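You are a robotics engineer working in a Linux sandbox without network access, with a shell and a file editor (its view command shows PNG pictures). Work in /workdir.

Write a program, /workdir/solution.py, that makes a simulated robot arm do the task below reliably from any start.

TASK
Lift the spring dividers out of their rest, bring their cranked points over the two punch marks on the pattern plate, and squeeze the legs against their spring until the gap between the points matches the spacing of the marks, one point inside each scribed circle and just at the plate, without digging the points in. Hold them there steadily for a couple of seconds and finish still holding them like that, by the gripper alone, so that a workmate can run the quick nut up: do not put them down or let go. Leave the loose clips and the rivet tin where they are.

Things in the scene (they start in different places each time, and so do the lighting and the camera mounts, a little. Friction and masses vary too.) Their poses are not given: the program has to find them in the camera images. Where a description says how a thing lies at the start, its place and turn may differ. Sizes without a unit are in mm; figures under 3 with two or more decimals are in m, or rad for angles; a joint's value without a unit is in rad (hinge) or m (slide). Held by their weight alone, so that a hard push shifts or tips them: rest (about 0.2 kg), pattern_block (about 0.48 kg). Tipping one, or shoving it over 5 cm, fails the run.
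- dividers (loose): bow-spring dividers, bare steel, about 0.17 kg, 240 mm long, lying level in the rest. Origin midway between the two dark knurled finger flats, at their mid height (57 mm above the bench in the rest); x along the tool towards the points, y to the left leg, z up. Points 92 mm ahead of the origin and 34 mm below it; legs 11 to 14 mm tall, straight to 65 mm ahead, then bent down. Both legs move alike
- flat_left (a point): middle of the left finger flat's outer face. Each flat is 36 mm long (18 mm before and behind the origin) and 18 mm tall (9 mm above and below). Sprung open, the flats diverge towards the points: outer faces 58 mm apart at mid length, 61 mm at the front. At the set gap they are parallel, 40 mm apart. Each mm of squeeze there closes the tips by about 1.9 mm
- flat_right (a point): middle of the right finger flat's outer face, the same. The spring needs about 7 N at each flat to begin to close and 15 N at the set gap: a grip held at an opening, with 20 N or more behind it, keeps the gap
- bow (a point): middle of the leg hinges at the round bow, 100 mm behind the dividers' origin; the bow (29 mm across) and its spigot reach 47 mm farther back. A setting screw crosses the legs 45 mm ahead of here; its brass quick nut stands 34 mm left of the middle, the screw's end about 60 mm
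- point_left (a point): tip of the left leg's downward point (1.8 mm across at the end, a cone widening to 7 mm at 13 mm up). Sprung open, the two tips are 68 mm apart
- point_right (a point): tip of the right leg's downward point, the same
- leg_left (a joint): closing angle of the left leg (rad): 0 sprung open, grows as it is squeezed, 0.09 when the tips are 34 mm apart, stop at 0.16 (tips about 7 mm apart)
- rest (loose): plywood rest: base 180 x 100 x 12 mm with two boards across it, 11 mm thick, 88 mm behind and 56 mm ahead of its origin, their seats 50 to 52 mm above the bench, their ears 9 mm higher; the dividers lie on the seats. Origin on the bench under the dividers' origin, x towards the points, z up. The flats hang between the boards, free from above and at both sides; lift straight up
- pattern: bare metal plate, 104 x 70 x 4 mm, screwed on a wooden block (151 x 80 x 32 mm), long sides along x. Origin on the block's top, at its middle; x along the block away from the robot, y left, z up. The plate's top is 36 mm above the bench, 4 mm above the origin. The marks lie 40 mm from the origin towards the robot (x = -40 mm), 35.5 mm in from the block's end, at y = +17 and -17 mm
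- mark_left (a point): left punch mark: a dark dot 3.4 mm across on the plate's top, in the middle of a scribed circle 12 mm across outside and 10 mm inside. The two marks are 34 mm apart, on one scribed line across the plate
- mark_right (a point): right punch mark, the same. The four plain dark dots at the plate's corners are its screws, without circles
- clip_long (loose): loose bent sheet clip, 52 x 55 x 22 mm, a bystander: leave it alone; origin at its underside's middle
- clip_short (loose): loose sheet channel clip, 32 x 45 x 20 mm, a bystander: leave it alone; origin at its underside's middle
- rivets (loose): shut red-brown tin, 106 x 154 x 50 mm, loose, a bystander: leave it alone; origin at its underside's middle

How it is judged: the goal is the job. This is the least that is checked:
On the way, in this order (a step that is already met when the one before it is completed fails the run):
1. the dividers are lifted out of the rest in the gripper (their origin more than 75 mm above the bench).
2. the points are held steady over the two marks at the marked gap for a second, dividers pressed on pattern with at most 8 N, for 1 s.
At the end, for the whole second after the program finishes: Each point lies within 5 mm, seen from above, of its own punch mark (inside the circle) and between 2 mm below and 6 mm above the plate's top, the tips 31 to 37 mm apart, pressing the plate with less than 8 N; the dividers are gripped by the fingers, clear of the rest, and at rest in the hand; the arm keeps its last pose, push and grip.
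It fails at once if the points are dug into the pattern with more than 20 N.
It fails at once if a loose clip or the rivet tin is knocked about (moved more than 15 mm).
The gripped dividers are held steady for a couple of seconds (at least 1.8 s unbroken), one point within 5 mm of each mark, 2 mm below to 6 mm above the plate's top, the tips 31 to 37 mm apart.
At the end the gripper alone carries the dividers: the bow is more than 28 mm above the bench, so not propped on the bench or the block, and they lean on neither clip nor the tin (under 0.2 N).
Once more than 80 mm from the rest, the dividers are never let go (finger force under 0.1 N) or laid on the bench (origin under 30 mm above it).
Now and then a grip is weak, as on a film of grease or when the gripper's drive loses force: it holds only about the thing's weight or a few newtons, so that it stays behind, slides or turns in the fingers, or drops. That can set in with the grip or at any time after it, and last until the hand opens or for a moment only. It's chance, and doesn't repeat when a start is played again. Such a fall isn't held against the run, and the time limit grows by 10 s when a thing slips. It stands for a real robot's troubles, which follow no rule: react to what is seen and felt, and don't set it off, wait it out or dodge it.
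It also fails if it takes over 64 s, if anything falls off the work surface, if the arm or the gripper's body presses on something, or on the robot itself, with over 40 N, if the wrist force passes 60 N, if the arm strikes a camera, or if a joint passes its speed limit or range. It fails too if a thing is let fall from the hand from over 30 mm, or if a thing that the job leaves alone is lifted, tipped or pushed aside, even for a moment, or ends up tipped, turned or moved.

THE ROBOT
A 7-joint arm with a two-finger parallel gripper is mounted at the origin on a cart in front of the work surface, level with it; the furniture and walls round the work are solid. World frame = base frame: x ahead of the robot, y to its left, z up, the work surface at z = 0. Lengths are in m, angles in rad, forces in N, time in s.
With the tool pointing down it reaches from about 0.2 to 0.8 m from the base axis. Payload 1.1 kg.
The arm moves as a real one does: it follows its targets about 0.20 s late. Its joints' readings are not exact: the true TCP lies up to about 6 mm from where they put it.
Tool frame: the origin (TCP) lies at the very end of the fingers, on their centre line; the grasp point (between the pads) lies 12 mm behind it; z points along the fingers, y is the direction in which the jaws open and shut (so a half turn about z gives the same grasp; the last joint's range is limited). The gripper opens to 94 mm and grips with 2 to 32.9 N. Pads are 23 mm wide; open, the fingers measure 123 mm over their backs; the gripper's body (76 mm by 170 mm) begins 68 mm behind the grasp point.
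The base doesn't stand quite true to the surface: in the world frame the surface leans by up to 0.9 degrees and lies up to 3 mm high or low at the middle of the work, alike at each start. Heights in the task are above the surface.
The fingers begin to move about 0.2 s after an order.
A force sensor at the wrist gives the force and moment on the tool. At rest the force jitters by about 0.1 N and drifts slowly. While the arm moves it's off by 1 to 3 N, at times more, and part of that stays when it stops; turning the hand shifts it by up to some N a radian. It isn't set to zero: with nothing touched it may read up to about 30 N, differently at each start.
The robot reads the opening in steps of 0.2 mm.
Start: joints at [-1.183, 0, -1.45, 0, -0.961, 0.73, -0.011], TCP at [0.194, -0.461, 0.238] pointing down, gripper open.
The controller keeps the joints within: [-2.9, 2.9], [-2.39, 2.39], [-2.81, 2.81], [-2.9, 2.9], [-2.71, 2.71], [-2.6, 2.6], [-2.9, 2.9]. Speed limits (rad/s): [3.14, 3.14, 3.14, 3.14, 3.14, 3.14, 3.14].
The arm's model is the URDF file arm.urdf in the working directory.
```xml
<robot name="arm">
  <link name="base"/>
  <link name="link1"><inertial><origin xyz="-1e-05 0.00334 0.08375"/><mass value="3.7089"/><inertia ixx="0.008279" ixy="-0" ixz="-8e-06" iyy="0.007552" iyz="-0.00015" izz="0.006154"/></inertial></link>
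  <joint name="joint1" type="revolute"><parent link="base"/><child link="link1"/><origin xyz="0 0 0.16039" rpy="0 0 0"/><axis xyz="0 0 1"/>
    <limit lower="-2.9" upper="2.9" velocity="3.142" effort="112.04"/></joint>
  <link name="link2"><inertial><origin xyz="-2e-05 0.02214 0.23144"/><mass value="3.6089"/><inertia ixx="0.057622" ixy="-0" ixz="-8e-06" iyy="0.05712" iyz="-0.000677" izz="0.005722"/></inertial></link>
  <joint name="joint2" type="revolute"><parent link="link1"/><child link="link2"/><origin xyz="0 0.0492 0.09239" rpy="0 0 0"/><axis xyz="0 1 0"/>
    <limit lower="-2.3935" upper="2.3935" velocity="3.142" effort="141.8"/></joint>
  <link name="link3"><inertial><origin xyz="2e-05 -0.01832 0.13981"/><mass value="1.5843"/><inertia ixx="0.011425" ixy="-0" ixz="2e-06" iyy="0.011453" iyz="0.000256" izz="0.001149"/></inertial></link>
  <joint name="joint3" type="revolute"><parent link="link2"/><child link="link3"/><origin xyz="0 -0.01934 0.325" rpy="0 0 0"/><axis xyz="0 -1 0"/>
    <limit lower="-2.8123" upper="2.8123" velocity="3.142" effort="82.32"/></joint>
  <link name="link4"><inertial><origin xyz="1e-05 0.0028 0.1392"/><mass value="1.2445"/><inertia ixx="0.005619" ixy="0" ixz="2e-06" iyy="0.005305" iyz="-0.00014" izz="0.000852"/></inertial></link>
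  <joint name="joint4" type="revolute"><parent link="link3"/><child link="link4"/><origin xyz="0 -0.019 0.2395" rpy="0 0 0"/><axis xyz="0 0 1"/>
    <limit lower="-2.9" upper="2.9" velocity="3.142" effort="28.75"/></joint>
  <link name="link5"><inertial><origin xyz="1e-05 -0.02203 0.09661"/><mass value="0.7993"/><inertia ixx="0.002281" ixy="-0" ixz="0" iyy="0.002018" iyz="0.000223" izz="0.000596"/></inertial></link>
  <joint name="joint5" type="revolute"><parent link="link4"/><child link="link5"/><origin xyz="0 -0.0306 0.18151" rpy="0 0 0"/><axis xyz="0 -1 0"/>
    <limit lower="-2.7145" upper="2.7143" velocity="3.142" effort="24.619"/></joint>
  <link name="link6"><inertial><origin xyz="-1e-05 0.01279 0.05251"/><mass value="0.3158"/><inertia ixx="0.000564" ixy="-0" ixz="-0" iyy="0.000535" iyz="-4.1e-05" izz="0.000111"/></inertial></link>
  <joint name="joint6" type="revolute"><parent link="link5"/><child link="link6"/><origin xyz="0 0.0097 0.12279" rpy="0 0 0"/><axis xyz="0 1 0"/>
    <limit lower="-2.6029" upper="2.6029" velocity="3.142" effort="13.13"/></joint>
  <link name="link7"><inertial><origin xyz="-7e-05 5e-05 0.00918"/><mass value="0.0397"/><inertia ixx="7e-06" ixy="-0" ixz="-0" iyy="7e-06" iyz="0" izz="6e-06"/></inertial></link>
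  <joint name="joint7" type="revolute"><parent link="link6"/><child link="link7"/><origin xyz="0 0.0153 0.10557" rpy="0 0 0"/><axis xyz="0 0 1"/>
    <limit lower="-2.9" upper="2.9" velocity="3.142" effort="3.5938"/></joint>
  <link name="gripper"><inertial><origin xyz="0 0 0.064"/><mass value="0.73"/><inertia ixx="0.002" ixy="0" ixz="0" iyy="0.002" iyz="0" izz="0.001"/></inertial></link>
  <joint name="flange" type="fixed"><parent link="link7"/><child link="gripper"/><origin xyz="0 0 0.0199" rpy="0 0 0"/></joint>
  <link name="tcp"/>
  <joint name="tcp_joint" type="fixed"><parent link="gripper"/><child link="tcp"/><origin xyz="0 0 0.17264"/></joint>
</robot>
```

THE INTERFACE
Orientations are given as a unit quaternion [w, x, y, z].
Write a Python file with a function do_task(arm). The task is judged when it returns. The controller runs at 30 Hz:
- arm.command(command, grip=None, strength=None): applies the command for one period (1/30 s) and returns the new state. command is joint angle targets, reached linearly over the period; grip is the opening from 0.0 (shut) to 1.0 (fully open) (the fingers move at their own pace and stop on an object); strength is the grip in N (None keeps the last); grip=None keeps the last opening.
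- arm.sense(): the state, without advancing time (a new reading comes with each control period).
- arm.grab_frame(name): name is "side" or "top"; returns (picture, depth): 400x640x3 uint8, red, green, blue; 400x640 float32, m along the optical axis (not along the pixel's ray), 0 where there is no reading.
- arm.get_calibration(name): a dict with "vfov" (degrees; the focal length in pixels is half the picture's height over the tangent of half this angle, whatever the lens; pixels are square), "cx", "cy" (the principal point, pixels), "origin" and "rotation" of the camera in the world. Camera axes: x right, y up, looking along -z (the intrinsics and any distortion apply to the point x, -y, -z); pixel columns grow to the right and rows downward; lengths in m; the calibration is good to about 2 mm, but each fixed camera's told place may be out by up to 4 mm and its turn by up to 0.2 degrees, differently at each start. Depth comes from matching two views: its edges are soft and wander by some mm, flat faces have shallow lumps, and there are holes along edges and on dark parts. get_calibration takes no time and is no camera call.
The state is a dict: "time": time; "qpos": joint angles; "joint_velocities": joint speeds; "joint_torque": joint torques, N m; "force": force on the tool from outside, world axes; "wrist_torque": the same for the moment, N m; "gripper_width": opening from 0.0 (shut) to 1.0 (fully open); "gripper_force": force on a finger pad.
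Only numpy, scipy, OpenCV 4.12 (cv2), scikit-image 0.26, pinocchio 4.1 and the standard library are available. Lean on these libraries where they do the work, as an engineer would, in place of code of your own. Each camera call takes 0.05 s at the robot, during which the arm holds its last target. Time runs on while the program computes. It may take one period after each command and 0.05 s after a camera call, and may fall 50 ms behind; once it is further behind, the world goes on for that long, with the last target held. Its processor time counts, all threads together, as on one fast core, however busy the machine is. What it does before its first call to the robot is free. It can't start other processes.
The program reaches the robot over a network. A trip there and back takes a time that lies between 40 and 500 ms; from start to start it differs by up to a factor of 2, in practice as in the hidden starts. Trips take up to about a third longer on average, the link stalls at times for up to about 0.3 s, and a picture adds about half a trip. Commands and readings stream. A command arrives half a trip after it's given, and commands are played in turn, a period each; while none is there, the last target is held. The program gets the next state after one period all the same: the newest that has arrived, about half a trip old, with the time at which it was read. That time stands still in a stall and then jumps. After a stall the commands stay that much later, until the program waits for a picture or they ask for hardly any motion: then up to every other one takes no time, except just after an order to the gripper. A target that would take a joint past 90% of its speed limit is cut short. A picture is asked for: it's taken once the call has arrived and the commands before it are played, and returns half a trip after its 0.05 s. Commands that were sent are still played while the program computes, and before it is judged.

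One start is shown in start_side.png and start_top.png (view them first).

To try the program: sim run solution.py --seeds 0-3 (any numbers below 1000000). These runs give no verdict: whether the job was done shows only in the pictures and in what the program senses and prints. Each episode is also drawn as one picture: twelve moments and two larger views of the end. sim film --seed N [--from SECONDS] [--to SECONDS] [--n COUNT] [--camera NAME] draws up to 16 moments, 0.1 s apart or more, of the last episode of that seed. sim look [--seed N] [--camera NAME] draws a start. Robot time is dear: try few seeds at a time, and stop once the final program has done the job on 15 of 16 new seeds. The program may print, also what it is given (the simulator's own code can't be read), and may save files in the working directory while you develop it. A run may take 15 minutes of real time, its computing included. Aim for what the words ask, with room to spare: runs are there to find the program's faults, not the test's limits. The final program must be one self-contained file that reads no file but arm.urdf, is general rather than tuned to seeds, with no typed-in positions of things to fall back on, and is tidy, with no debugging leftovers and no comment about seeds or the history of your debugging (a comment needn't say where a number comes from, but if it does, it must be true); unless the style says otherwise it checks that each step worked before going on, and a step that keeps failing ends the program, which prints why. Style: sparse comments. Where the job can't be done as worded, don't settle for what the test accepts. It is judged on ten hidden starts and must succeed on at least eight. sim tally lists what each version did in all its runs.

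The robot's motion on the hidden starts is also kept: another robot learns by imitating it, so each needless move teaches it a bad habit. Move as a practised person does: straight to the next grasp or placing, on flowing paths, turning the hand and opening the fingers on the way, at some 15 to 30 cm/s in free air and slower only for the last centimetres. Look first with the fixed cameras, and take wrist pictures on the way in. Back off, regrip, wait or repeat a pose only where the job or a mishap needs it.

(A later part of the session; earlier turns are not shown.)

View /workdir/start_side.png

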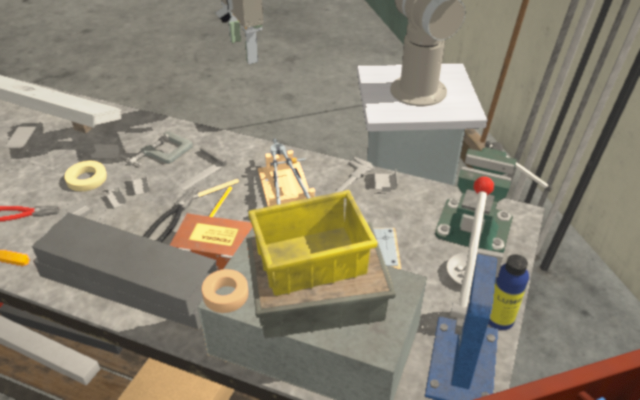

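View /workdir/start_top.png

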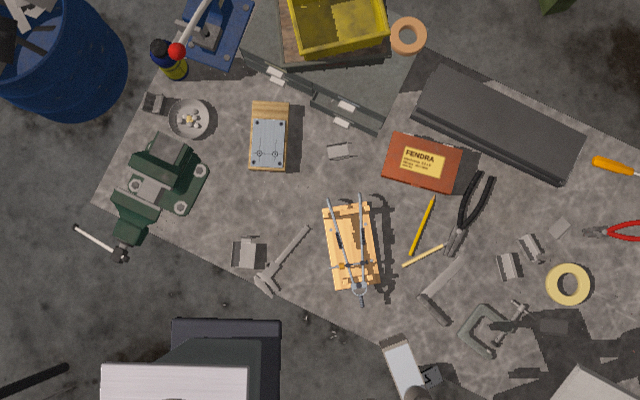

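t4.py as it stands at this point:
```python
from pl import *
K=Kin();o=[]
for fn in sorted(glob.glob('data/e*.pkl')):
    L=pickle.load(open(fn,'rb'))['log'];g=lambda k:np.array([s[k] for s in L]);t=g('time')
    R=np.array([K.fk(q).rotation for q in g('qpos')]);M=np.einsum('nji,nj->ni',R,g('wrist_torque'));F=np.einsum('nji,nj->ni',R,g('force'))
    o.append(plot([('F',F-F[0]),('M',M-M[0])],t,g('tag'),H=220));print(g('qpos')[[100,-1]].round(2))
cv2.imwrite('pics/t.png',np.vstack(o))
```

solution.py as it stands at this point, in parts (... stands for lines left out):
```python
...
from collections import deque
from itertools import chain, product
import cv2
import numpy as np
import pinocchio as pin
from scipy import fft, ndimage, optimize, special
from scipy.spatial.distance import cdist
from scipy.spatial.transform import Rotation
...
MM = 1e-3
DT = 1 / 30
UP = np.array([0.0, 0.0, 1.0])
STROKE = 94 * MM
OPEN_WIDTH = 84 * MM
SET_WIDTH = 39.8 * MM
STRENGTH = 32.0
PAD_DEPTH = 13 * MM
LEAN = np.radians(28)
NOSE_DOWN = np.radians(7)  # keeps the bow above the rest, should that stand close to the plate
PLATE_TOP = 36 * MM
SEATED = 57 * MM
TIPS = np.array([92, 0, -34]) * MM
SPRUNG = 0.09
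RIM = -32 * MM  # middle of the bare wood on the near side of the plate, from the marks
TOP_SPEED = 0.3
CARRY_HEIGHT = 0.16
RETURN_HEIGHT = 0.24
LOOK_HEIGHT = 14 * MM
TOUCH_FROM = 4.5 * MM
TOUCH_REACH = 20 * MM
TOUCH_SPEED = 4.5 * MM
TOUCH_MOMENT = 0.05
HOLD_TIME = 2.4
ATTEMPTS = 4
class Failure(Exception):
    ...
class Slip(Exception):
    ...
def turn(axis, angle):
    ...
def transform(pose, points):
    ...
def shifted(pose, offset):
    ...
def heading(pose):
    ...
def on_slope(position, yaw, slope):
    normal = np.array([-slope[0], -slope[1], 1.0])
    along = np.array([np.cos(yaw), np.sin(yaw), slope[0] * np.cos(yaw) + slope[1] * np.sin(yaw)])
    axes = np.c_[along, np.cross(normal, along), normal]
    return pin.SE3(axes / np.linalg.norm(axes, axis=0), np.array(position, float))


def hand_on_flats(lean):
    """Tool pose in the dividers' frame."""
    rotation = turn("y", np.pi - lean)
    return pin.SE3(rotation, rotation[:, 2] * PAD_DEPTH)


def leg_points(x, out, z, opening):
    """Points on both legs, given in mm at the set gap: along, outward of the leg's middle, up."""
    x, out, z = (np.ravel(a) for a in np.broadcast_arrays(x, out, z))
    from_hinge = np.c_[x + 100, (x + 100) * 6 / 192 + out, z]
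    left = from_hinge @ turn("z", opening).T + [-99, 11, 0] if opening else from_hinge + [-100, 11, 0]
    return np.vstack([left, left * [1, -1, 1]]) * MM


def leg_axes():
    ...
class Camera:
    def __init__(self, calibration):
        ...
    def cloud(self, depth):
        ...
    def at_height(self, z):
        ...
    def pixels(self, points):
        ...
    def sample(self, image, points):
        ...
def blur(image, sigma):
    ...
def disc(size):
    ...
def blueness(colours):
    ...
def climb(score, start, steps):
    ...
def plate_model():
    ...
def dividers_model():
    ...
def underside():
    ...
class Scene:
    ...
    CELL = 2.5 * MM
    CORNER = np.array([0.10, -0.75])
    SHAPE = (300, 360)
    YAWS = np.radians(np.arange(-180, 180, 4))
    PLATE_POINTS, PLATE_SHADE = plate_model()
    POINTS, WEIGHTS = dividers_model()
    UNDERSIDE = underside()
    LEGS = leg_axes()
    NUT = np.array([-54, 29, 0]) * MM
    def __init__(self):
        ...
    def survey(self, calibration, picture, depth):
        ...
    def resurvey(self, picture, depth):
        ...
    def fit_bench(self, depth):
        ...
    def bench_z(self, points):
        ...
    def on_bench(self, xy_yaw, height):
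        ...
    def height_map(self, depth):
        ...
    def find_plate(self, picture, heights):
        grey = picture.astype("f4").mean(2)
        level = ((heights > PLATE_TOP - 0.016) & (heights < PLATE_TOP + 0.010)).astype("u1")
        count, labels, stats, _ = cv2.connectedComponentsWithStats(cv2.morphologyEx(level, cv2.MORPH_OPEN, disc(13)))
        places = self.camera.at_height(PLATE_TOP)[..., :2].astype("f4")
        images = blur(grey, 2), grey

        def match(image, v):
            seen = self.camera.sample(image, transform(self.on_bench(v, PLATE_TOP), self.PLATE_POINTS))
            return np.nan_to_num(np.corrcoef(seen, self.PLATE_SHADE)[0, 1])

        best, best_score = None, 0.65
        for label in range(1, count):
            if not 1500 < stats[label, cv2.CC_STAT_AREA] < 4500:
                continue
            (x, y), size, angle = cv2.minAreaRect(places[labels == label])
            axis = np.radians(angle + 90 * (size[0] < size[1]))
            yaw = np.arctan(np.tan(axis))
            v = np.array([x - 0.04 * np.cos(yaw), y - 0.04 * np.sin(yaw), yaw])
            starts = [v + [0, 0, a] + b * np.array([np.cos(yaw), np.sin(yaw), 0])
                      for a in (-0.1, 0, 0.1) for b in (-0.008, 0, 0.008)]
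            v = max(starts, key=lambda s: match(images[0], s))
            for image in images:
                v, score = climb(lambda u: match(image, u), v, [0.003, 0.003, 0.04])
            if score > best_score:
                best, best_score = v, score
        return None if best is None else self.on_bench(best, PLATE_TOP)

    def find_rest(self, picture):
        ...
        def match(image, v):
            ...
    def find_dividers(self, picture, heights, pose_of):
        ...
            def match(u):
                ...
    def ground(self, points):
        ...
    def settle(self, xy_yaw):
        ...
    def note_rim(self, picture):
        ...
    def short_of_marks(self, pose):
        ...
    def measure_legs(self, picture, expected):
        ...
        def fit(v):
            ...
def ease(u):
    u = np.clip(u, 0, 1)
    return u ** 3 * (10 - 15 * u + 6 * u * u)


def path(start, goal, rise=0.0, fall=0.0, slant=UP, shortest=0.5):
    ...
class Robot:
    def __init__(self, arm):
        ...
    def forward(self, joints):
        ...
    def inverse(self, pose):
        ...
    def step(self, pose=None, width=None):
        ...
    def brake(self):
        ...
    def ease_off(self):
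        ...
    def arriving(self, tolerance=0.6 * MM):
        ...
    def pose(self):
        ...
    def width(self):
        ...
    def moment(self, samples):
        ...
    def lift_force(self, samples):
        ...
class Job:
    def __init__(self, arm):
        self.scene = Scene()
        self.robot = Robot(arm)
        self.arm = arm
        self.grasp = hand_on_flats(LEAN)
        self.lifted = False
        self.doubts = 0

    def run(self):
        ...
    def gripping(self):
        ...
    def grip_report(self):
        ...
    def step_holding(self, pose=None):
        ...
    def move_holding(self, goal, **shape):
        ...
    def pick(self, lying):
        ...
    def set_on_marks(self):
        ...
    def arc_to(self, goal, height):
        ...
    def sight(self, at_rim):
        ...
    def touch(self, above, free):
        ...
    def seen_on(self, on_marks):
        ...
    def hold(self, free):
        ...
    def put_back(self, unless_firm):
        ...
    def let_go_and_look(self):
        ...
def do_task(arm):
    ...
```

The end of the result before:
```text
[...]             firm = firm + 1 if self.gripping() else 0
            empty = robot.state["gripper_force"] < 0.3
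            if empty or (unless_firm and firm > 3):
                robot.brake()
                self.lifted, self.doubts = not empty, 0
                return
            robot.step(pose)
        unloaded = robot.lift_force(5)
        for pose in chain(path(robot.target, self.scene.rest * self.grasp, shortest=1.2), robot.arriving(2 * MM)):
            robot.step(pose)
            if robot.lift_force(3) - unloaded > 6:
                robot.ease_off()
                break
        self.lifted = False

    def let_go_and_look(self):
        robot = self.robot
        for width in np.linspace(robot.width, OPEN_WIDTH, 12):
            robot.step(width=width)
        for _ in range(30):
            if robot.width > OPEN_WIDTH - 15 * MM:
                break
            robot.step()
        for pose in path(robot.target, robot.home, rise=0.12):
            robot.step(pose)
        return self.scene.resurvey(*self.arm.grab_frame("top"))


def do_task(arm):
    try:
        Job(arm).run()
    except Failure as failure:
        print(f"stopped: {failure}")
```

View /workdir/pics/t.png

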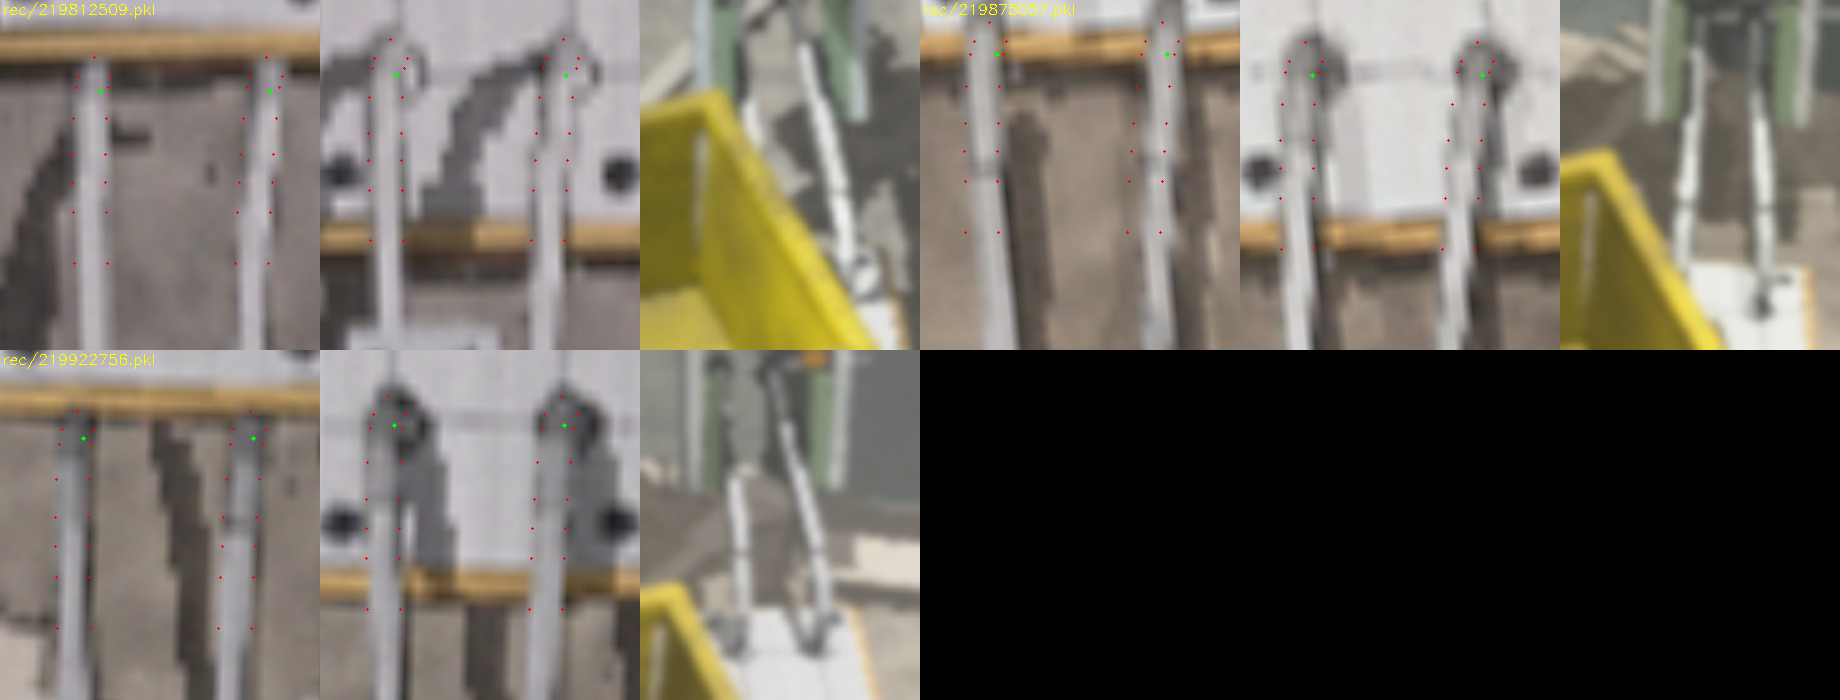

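```bash
cd /workdir; cp solution.py v2.py; python3 - <<'E'
s=open('solution.py').read()
def rep(a,b):
    global s
    assert s.count(a)==1,a
    s=s.replace(a,b)
rep('''        grey = picture.astype("f4").mean(2)
''','''        grey = picture.astype("f4").mean(2) + 1
        grey /= cv2.morphologyEx(grey, cv2.MORPH_CLOSE, disc(7))
''')
rep("best, best_score = None, 0.65","best, best_score = None, 0.55")
rep('''    left = from_hinge @ turn("z", opening).T + [-99, 11, 0] if opening else from_hinge + [-100, 11, 0]
''','''    hinge = [-99 if opening else -100, 11, 0]
    left = from_hinge @ turn("z", opening).T + hinge
''')
rep('''def hand_on_flats(lean):
    """Tool pose in the dividers' frame."""
    rotation = turn("y", np.pi - lean)''','''def hand_on_flats():
    """Tool pose in the dividers' frame."""
    rotation = turn("y", np.pi - LEAN)''')
rep("hand_on_flats(LEAN)","hand_on_flats()")
rep('''    u = np.clip(u, 0, 1)
    return u ** 3''','''    return u ** 3''')
open('solution.py','w').write(s)
E
cat > t10.py <<'E'
from solution import *
import solution,v2,pickle,glob
S=Scene();S2=v2.Scene();rng=np.random.default_rng(0);seen=set();v,u=np.mgrid[:400,:640]
sc=[];c0=solution.climb
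def cl(*a):
    r=c0(*a);sc.append(r[1]);return r
solution.climb=cl
for fn in sorted(glob.glob('old/*.pkl')+glob.glob('rec/*.pkl')):
    D=pickle.load(open(fn,'rb'));k=round(D['cal']['origin'][0],5)
    if k in seen:continue
    seen.add(k);im,d=D['pics'][0][1];r=S2.survey(D['cal'],im,d);out=[]
    for t in range(4):
        I=im.astype(float)
        for T in (S2.plate,r)*(t>0):
            c=S2.camera.pixels(T.translation)+rng.normal(0,8,2);a=rng.uniform(0,6.3)
            I*=1-.55*blur((((u-c[0])*np.cos(a)+(v-c[1])*np.sin(a)>0)&(np.hypot(u-c[0],v-c[1])<60))*1.,.6)[...,None]
        sc.clear()
        try:
            r2=S.survey(D['cal'],I.astype('u1'),d);out.append('%.1f/%.1f (%.2f %.2f)'%(np.linalg.norm(S.plate.translation-S2.plate.translation)*1e3,np.linalg.norm(r2.translation-r.translation)*1e3,max(sc[1:-2:2]),sc[-1]))
        except Failure as e:out.append('FAIL')
    print(out)
E
python3 t10.py
```

```text
['0.0/0.0 (0.94 0.59)', '0.1/0.1 (0.94 0.59)', '0.1/0.4 (0.94 0.56)', '0.1/0.2 (0.94 0.59)']
['0.1/0.0 (0.93 0.55)', '0.1/0.3 (0.93 0.55)', '0.0/0.0 (0.93 0.54)', '0.0/0.2 (0.93 0.55)']
['0.1/0.0 (0.94 0.60)', '0.1/0.5 (0.93 0.61)', '0.1/0.4 (0.92 0.60)', '0.0/0.6 (0.94 0.61)']
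['0.1/0.0 (0.95 0.60)', '0.0/0.1 (0.95 0.60)', '0.1/0.1 (0.95 0.60)', '0.0/0.1 (0.95 0.60)']
['0.0/0.0 (0.94 0.70)', '0.0/0.2 (0.94 0.70)', '0.1/0.1 (0.92 0.69)', '0.0/0.2 (0.94 0.69)']
['0.0/0.0 (0.94 0.55)', '0.1/0.2 (0.92 0.54)', '0.1/0.1 (0.93 0.54)', '0.1/0.0 (0.91 0.54)']
['0.0/0.0 (0.95 0.63)', '0.0/0.1 (0.95 0.64)', '0.0/0.1 (0.95 0.62)', '0.0/0.1 (0.95 0.63)']
['0.1/0.0 (0.93 0.64)', '0.2/0.3 (0.92 0.64)', '0.1/0.0 (0.94 0.64)', '0.1/0.1 (0.93 0.65)']
['0.1/0.0 (0.95 0.61)', '0.2/0.1 (0.94 0.61)', '0.1/0.1 (0.95 0.61)', '0.0/0.2 (0.94 0.60)']
['0.0/0.0 (0.94 0.63)', '0.2/0.2 (0.92 0.63)', '0.1/0.0 (0.93 0.63)', '0.1/0.1 (0.93 0.63)']
['0.1/0.0 (0.95 0.59)', '0.1/0.1 (0.94 0.59)', '0.2/0.2 (0.93 0.59)', '0.1/0.1 (0.95 0.58)']
['0.0/0.0 (0.94 0.59)', '0.0/0.1 (0.94 0.59)', '0.1/0.0 (0.94 0.59)', '0.1/0.3 (0.94 0.63)']
['0.0/0.0 (0.95 0.56)', '0.1/0.0 (0.95 0.56)', '0.0/0.2 (0.95 0.56)', '0.0/0.1 (0.94 0.56)']
['0.1/0.0 (0.95 0.53)', '0.0/0.7 (0.95 0.52)', '0.1/0.0 (0.95 0.53)', '0.0/0.0 (0.95 0.52)']
['0.1/0.0 (0.94 0.57)', '0.0/0.0 (0.93 0.57)', '0.0/0.9 (0.94 0.57)', '0.2/0.1 (0.93 0.57)']
['0.1/0.0 (0.94 0.61)', '0.0/0.1 (0.94 0.59)', '0.1/0.0 (0.93 0.61)', '0.1/0.4 (0.94 0.60)']
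['0.1/0.0 (0.94 0.63)', '0.1/0.2 (0.94 0.63)', '0.1/0.3 (0.94 0.66)', '0.1/0.0 (0.92 0.63)']
['0.2/0.0 (0.94 0.58)', '0.1/0.0 (0.94 0.57)', '0.2/0.3 (0.94 0.59)', '0.2/0.1 (0.94 0.58)']
['0.1/0.0 (0.94 0.61)', '0.0/0.1 (0.94 0.62)', '0.1/0.2 (0.94 0.61)', '0.0/0.7 (0.93 0.64)']
['0.1/0.0 (0.95 0.64)', '0.2/0.0 (0.94 0.64)', '0.1/0.3 (0.95 0.63)', '0.1/0.1 (0.94 0.65)']
```

```bash
cd /workdir; sed -i 's/best, best_score = None, 0.55/best, best_score = None, 0.7/' solution.py; sim run solution.py --seeds 100-107 | tee f1.log
cat > ends.py <<'E'
import sys,re,cv2,numpy as np
fs=re.findall(r'picture: (\S+)',open(sys.argv[1]).read());o=[]
for f in fs:
    im=cv2.imread(f);top=im[675:,:600];g=cv2.cvtColor(top,cv2.COLOR_BGR2HSV)
    m=((g[...,0]>12)&(g[...,0]<26)&(g[...,1]>90)&(g[...,2]>90)).astype('u1');m[:,:195]=0;m[:,330:]=0;m[:95]=0;m[190:]=0
    n,l,st,c=cv2.connectedComponentsWithStats(m);k=1+np.argmax([s[4]*(s[4]<1300)*(s[2]<75) for s in st[1:]]);ys,xs=np.where(l==k);y=ys.min();x=int(xs[ys<y+22].mean())
    o.append(cv2.resize(top[y+25:y+115,x-36:x+36],None,fx=6,fy=6,interpolation=cv2.INTER_CUBIC));cv2.putText(o[-1],f[-7:-4],(3,16),0,.6,(0,255,255))
cv2.imwrite('pics/t.png',np.vstack([np.hstack(o[i:i+4]) for i in range(0,len(o),4)]))
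E
python3 ends.py f1.log
```

View /workdir/pics/t.png

```text
seed 100: ran (13.71 s, 0.23 s of it while the program computed)
  peaks (forces smoothed over 0.04 s; joint_speed as a share of its limit): {'wrist_N': 2.39, 'joint_speed': 0.33}
  printed:
    holding the points on the marks (40.1 mm, 15.0 N)
seed 101: ran (13.53 s, 0.24 s of it while the program computed)
  peaks (forces smoothed over 0.04 s; joint_speed as a share of its limit): {'wrist_N': 2.61, 'joint_speed': 0.16}
  printed:
    holding the points on the marks (40.1 mm, 14.5 N)
seed 102: ran (14.08 s, 0.2 s of it while the program computed)
  peaks (forces smoothed over 0.04 s; joint_speed as a share of its limit): {'wrist_N': 2.4, 'joint_speed': 0.26}
  printed:
    holding the points on the marks (40.1 mm, 14.1 N)
seed 103: ran (13.72 s, 0.23 s of it while the program computed)
  peaks (forces smoothed over 0.04 s; joint_speed as a share of its limit): {'wrist_N': 2.64, 'joint_speed': 0.15}
  printed:
    holding the points on the marks (40.1 mm, 14.4 N)
seed 104: ran (14.07 s, 0.2 s of it while the program computed)
  peaks (forces smoothed over 0.04 s; joint_speed as a share of its limit): {'wrist_N': 2.52, 'joint_speed': 0.26}
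  printed:
    holding the points on the marks (40.1 mm, 15.2 N)
seed 105: ran (13.54 s, 0.12 s of it while the program computed)
  peaks (forces smoothed over 0.04 s; joint_speed as a share of its limit): {'wrist_N': 2.7, 'joint_speed': 0.31}
  printed:
    holding the points on the marks (40.1 mm, 14.4 N)
seed 106: ran (13.72 s, 0.22 s of it while the program computed)
  peaks (forces smoothed over 0.04 s; joint_speed as a share of its limit): {'wrist_N': 2.54, 'joint_speed': 0.36}
  printed:
    holding the points on the marks (40.1 mm, 14.7 N)
seed 107: ran (13.52 s, 0.13 s of it while the program computed)
  peaks (forces smoothed over 0.04 s; joint_speed as a share of its limit): {'wrist_N': 2.64, 'joint_speed': 0.26}
  printed:
    holding the points on the marks (40.1 mm, 14.5 N)
seed 100 drawn, picture: /workdir/pics/film_43_100.png
seed 101 drawn, picture: /workdir/pics/film_43_101.png
seed 102 drawn, picture: /workdir/pics/film_43_102.png
seed 103 drawn, picture: /workdir/pics/film_43_103.png
seed 104 drawn, picture: /workdir/pics/film_43_104.png
seed 105 drawn, picture: /workdir/pics/film_43_105.png
seed 106 drawn, picture: /workdir/pics/film_43_106.png
seed 107 drawn, picture: /workdir/pics/film_43_107.png
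8 run
```

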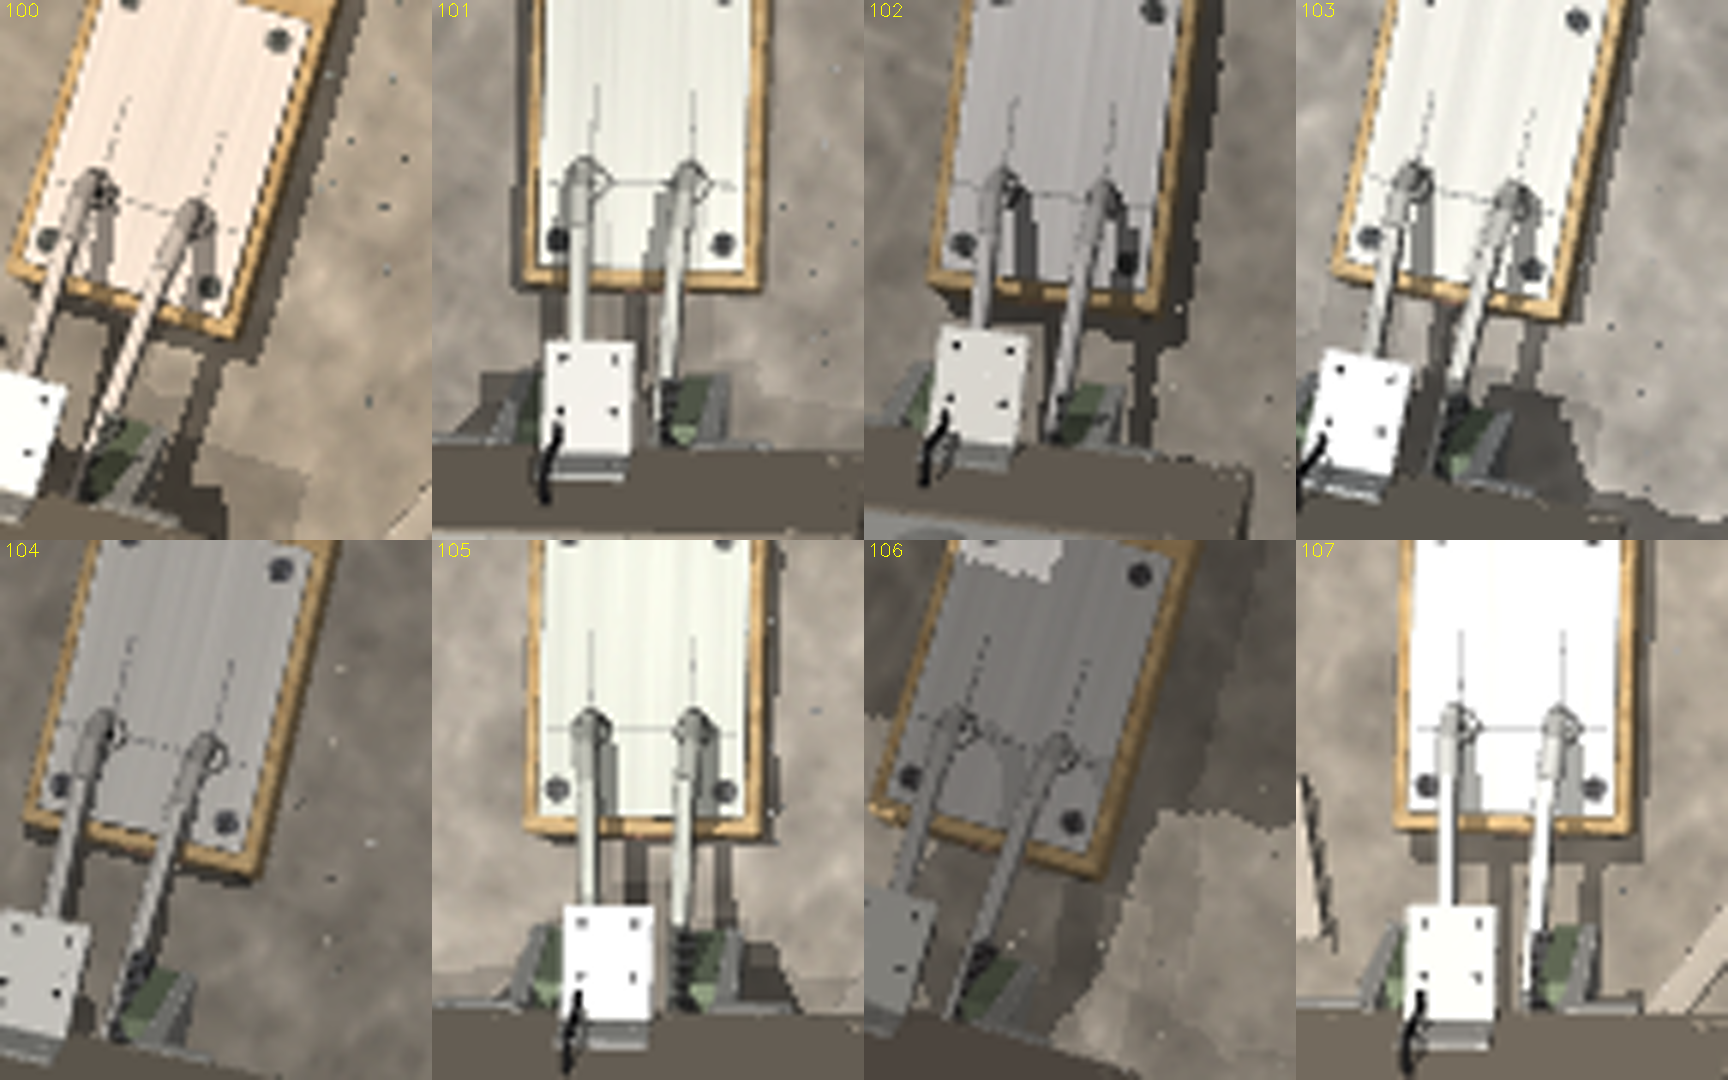

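```bash
cd /workdir; sim run solution.py --seeds 108-115 | tee f2.log | grep -v drawn; python3 ends.py f2.log; sim tally | tail -3
```

View /workdir/pics/t.png

```text
seed 108: ran (13.47 s, 0.23 s of it while the program computed)
  peaks (forces smoothed over 0.04 s; joint_speed as a share of its limit): {'wrist_N': 2.6, 'joint_speed': 0.29}
  printed:
    holding the points on the marks (40.1 mm, 14.5 N)
seed 109: ran (13.77 s, 0.23 s of it while the program computed)
  peaks (forces smoothed over 0.04 s; joint_speed as a share of its limit): {'wrist_N': 2.53, 'joint_speed': 0.31}
  printed:
    holding the points on the marks (40.1 mm, 15.2 N)
seed 110: ran (13.98 s, 0.23 s of it while the program computed)
  peaks (forces smoothed over 0.04 s; joint_speed as a share of its limit): {'wrist_N': 2.66, 'joint_speed': 0.53}
  printed:
    holding the points on the marks (40.1 mm, 16.0 N)
seed 111: ran (15.31 s, 0.24 s of it while the program computed)
  peaks (forces smoothed over 0.04 s; joint_speed as a share of its limit): {'wrist_N': 2.53, 'joint_speed': 0.3}
  printed:
    holding the points on the marks (40.1 mm, 14.9 N)
seed 112: ran (14.07 s, 0.12 s of it while the program computed)
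  peaks (forces smoothed over 0.04 s; joint_speed as a share of its limit): {'wrist_N': 2.53, 'joint_speed': 0.37}
  printed:
    holding the points on the marks (40.1 mm, 14.4 N)
seed 113: ran (14.29 s, 0.21 s of it while the program computed)
  peaks (forces smoothed over 0.04 s; joint_speed as a share of its limit): {'wrist_N': 2.76, 'joint_speed': 0.3}
  printed:
    holding the points on the marks (40.1 mm, 14.4 N)
seed 114: ran (13.73 s, 0.11 s of it while the program computed)
  peaks (forces smoothed over 0.04 s; joint_speed as a share of its limit): {'wrist_N': 2.61, 'joint_speed': 0.31}
  printed:
    holding the points on the marks (40.1 mm, 15.5 N)
seed 115: ran (13.58 s, 0.24 s of it while the program computed)
  peaks (forces smoothed over 0.04 s; joint_speed as a share of its limit): {'wrist_N': 2.72, 'joint_speed': 0.31}
  printed:
    holding the points on the marks (40.1 mm, 14.8 N)
8 run
version 13, dev_f.py: 1 runs, on seeds 36; peak wrist force 23 N, highest fall 0 mm, largest shift of a thing to be left alone 0 mm
version 14, dev_f.py: 1 runs, on seeds 37; peak wrist force 8 N, highest fall 0 mm, largest shift of a thing to be left alone 0 mm
version 15, solution.py as it stands: 16 runs, on seeds 100-115; peak wrist force 3 N, highest fall 0 mm, largest shift of a thing to be left alone 0 mm
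```

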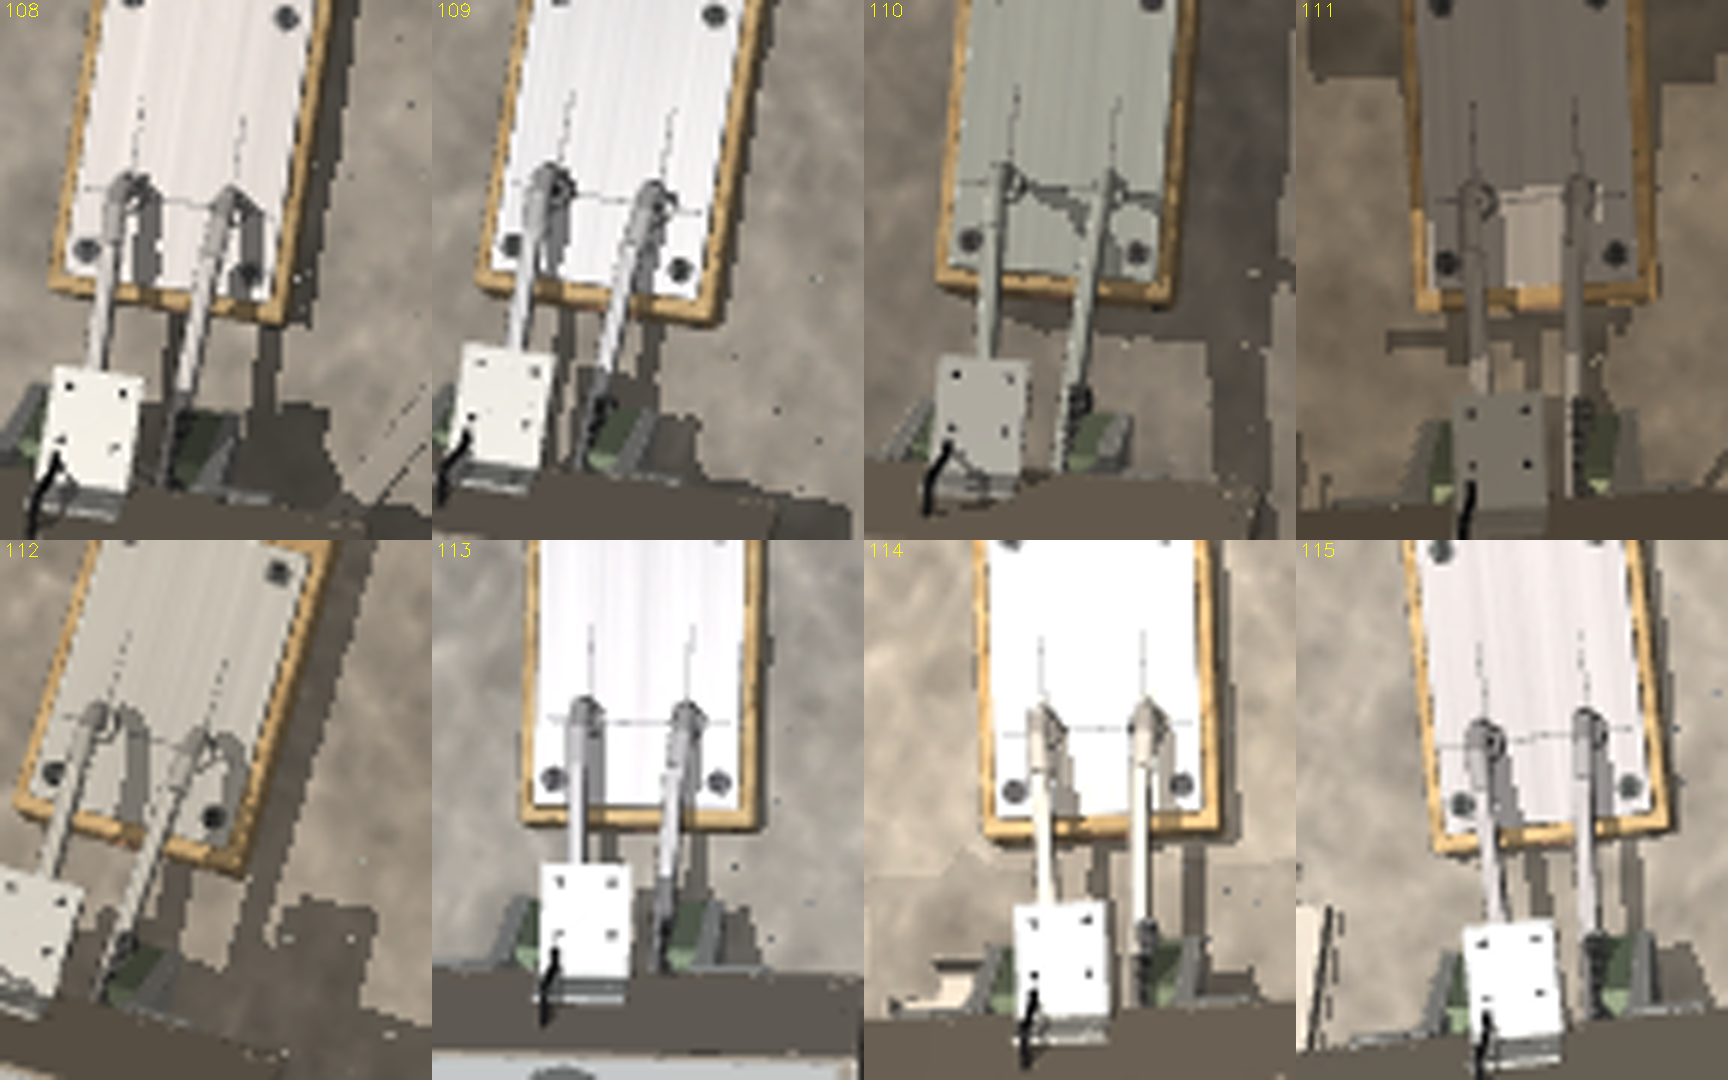

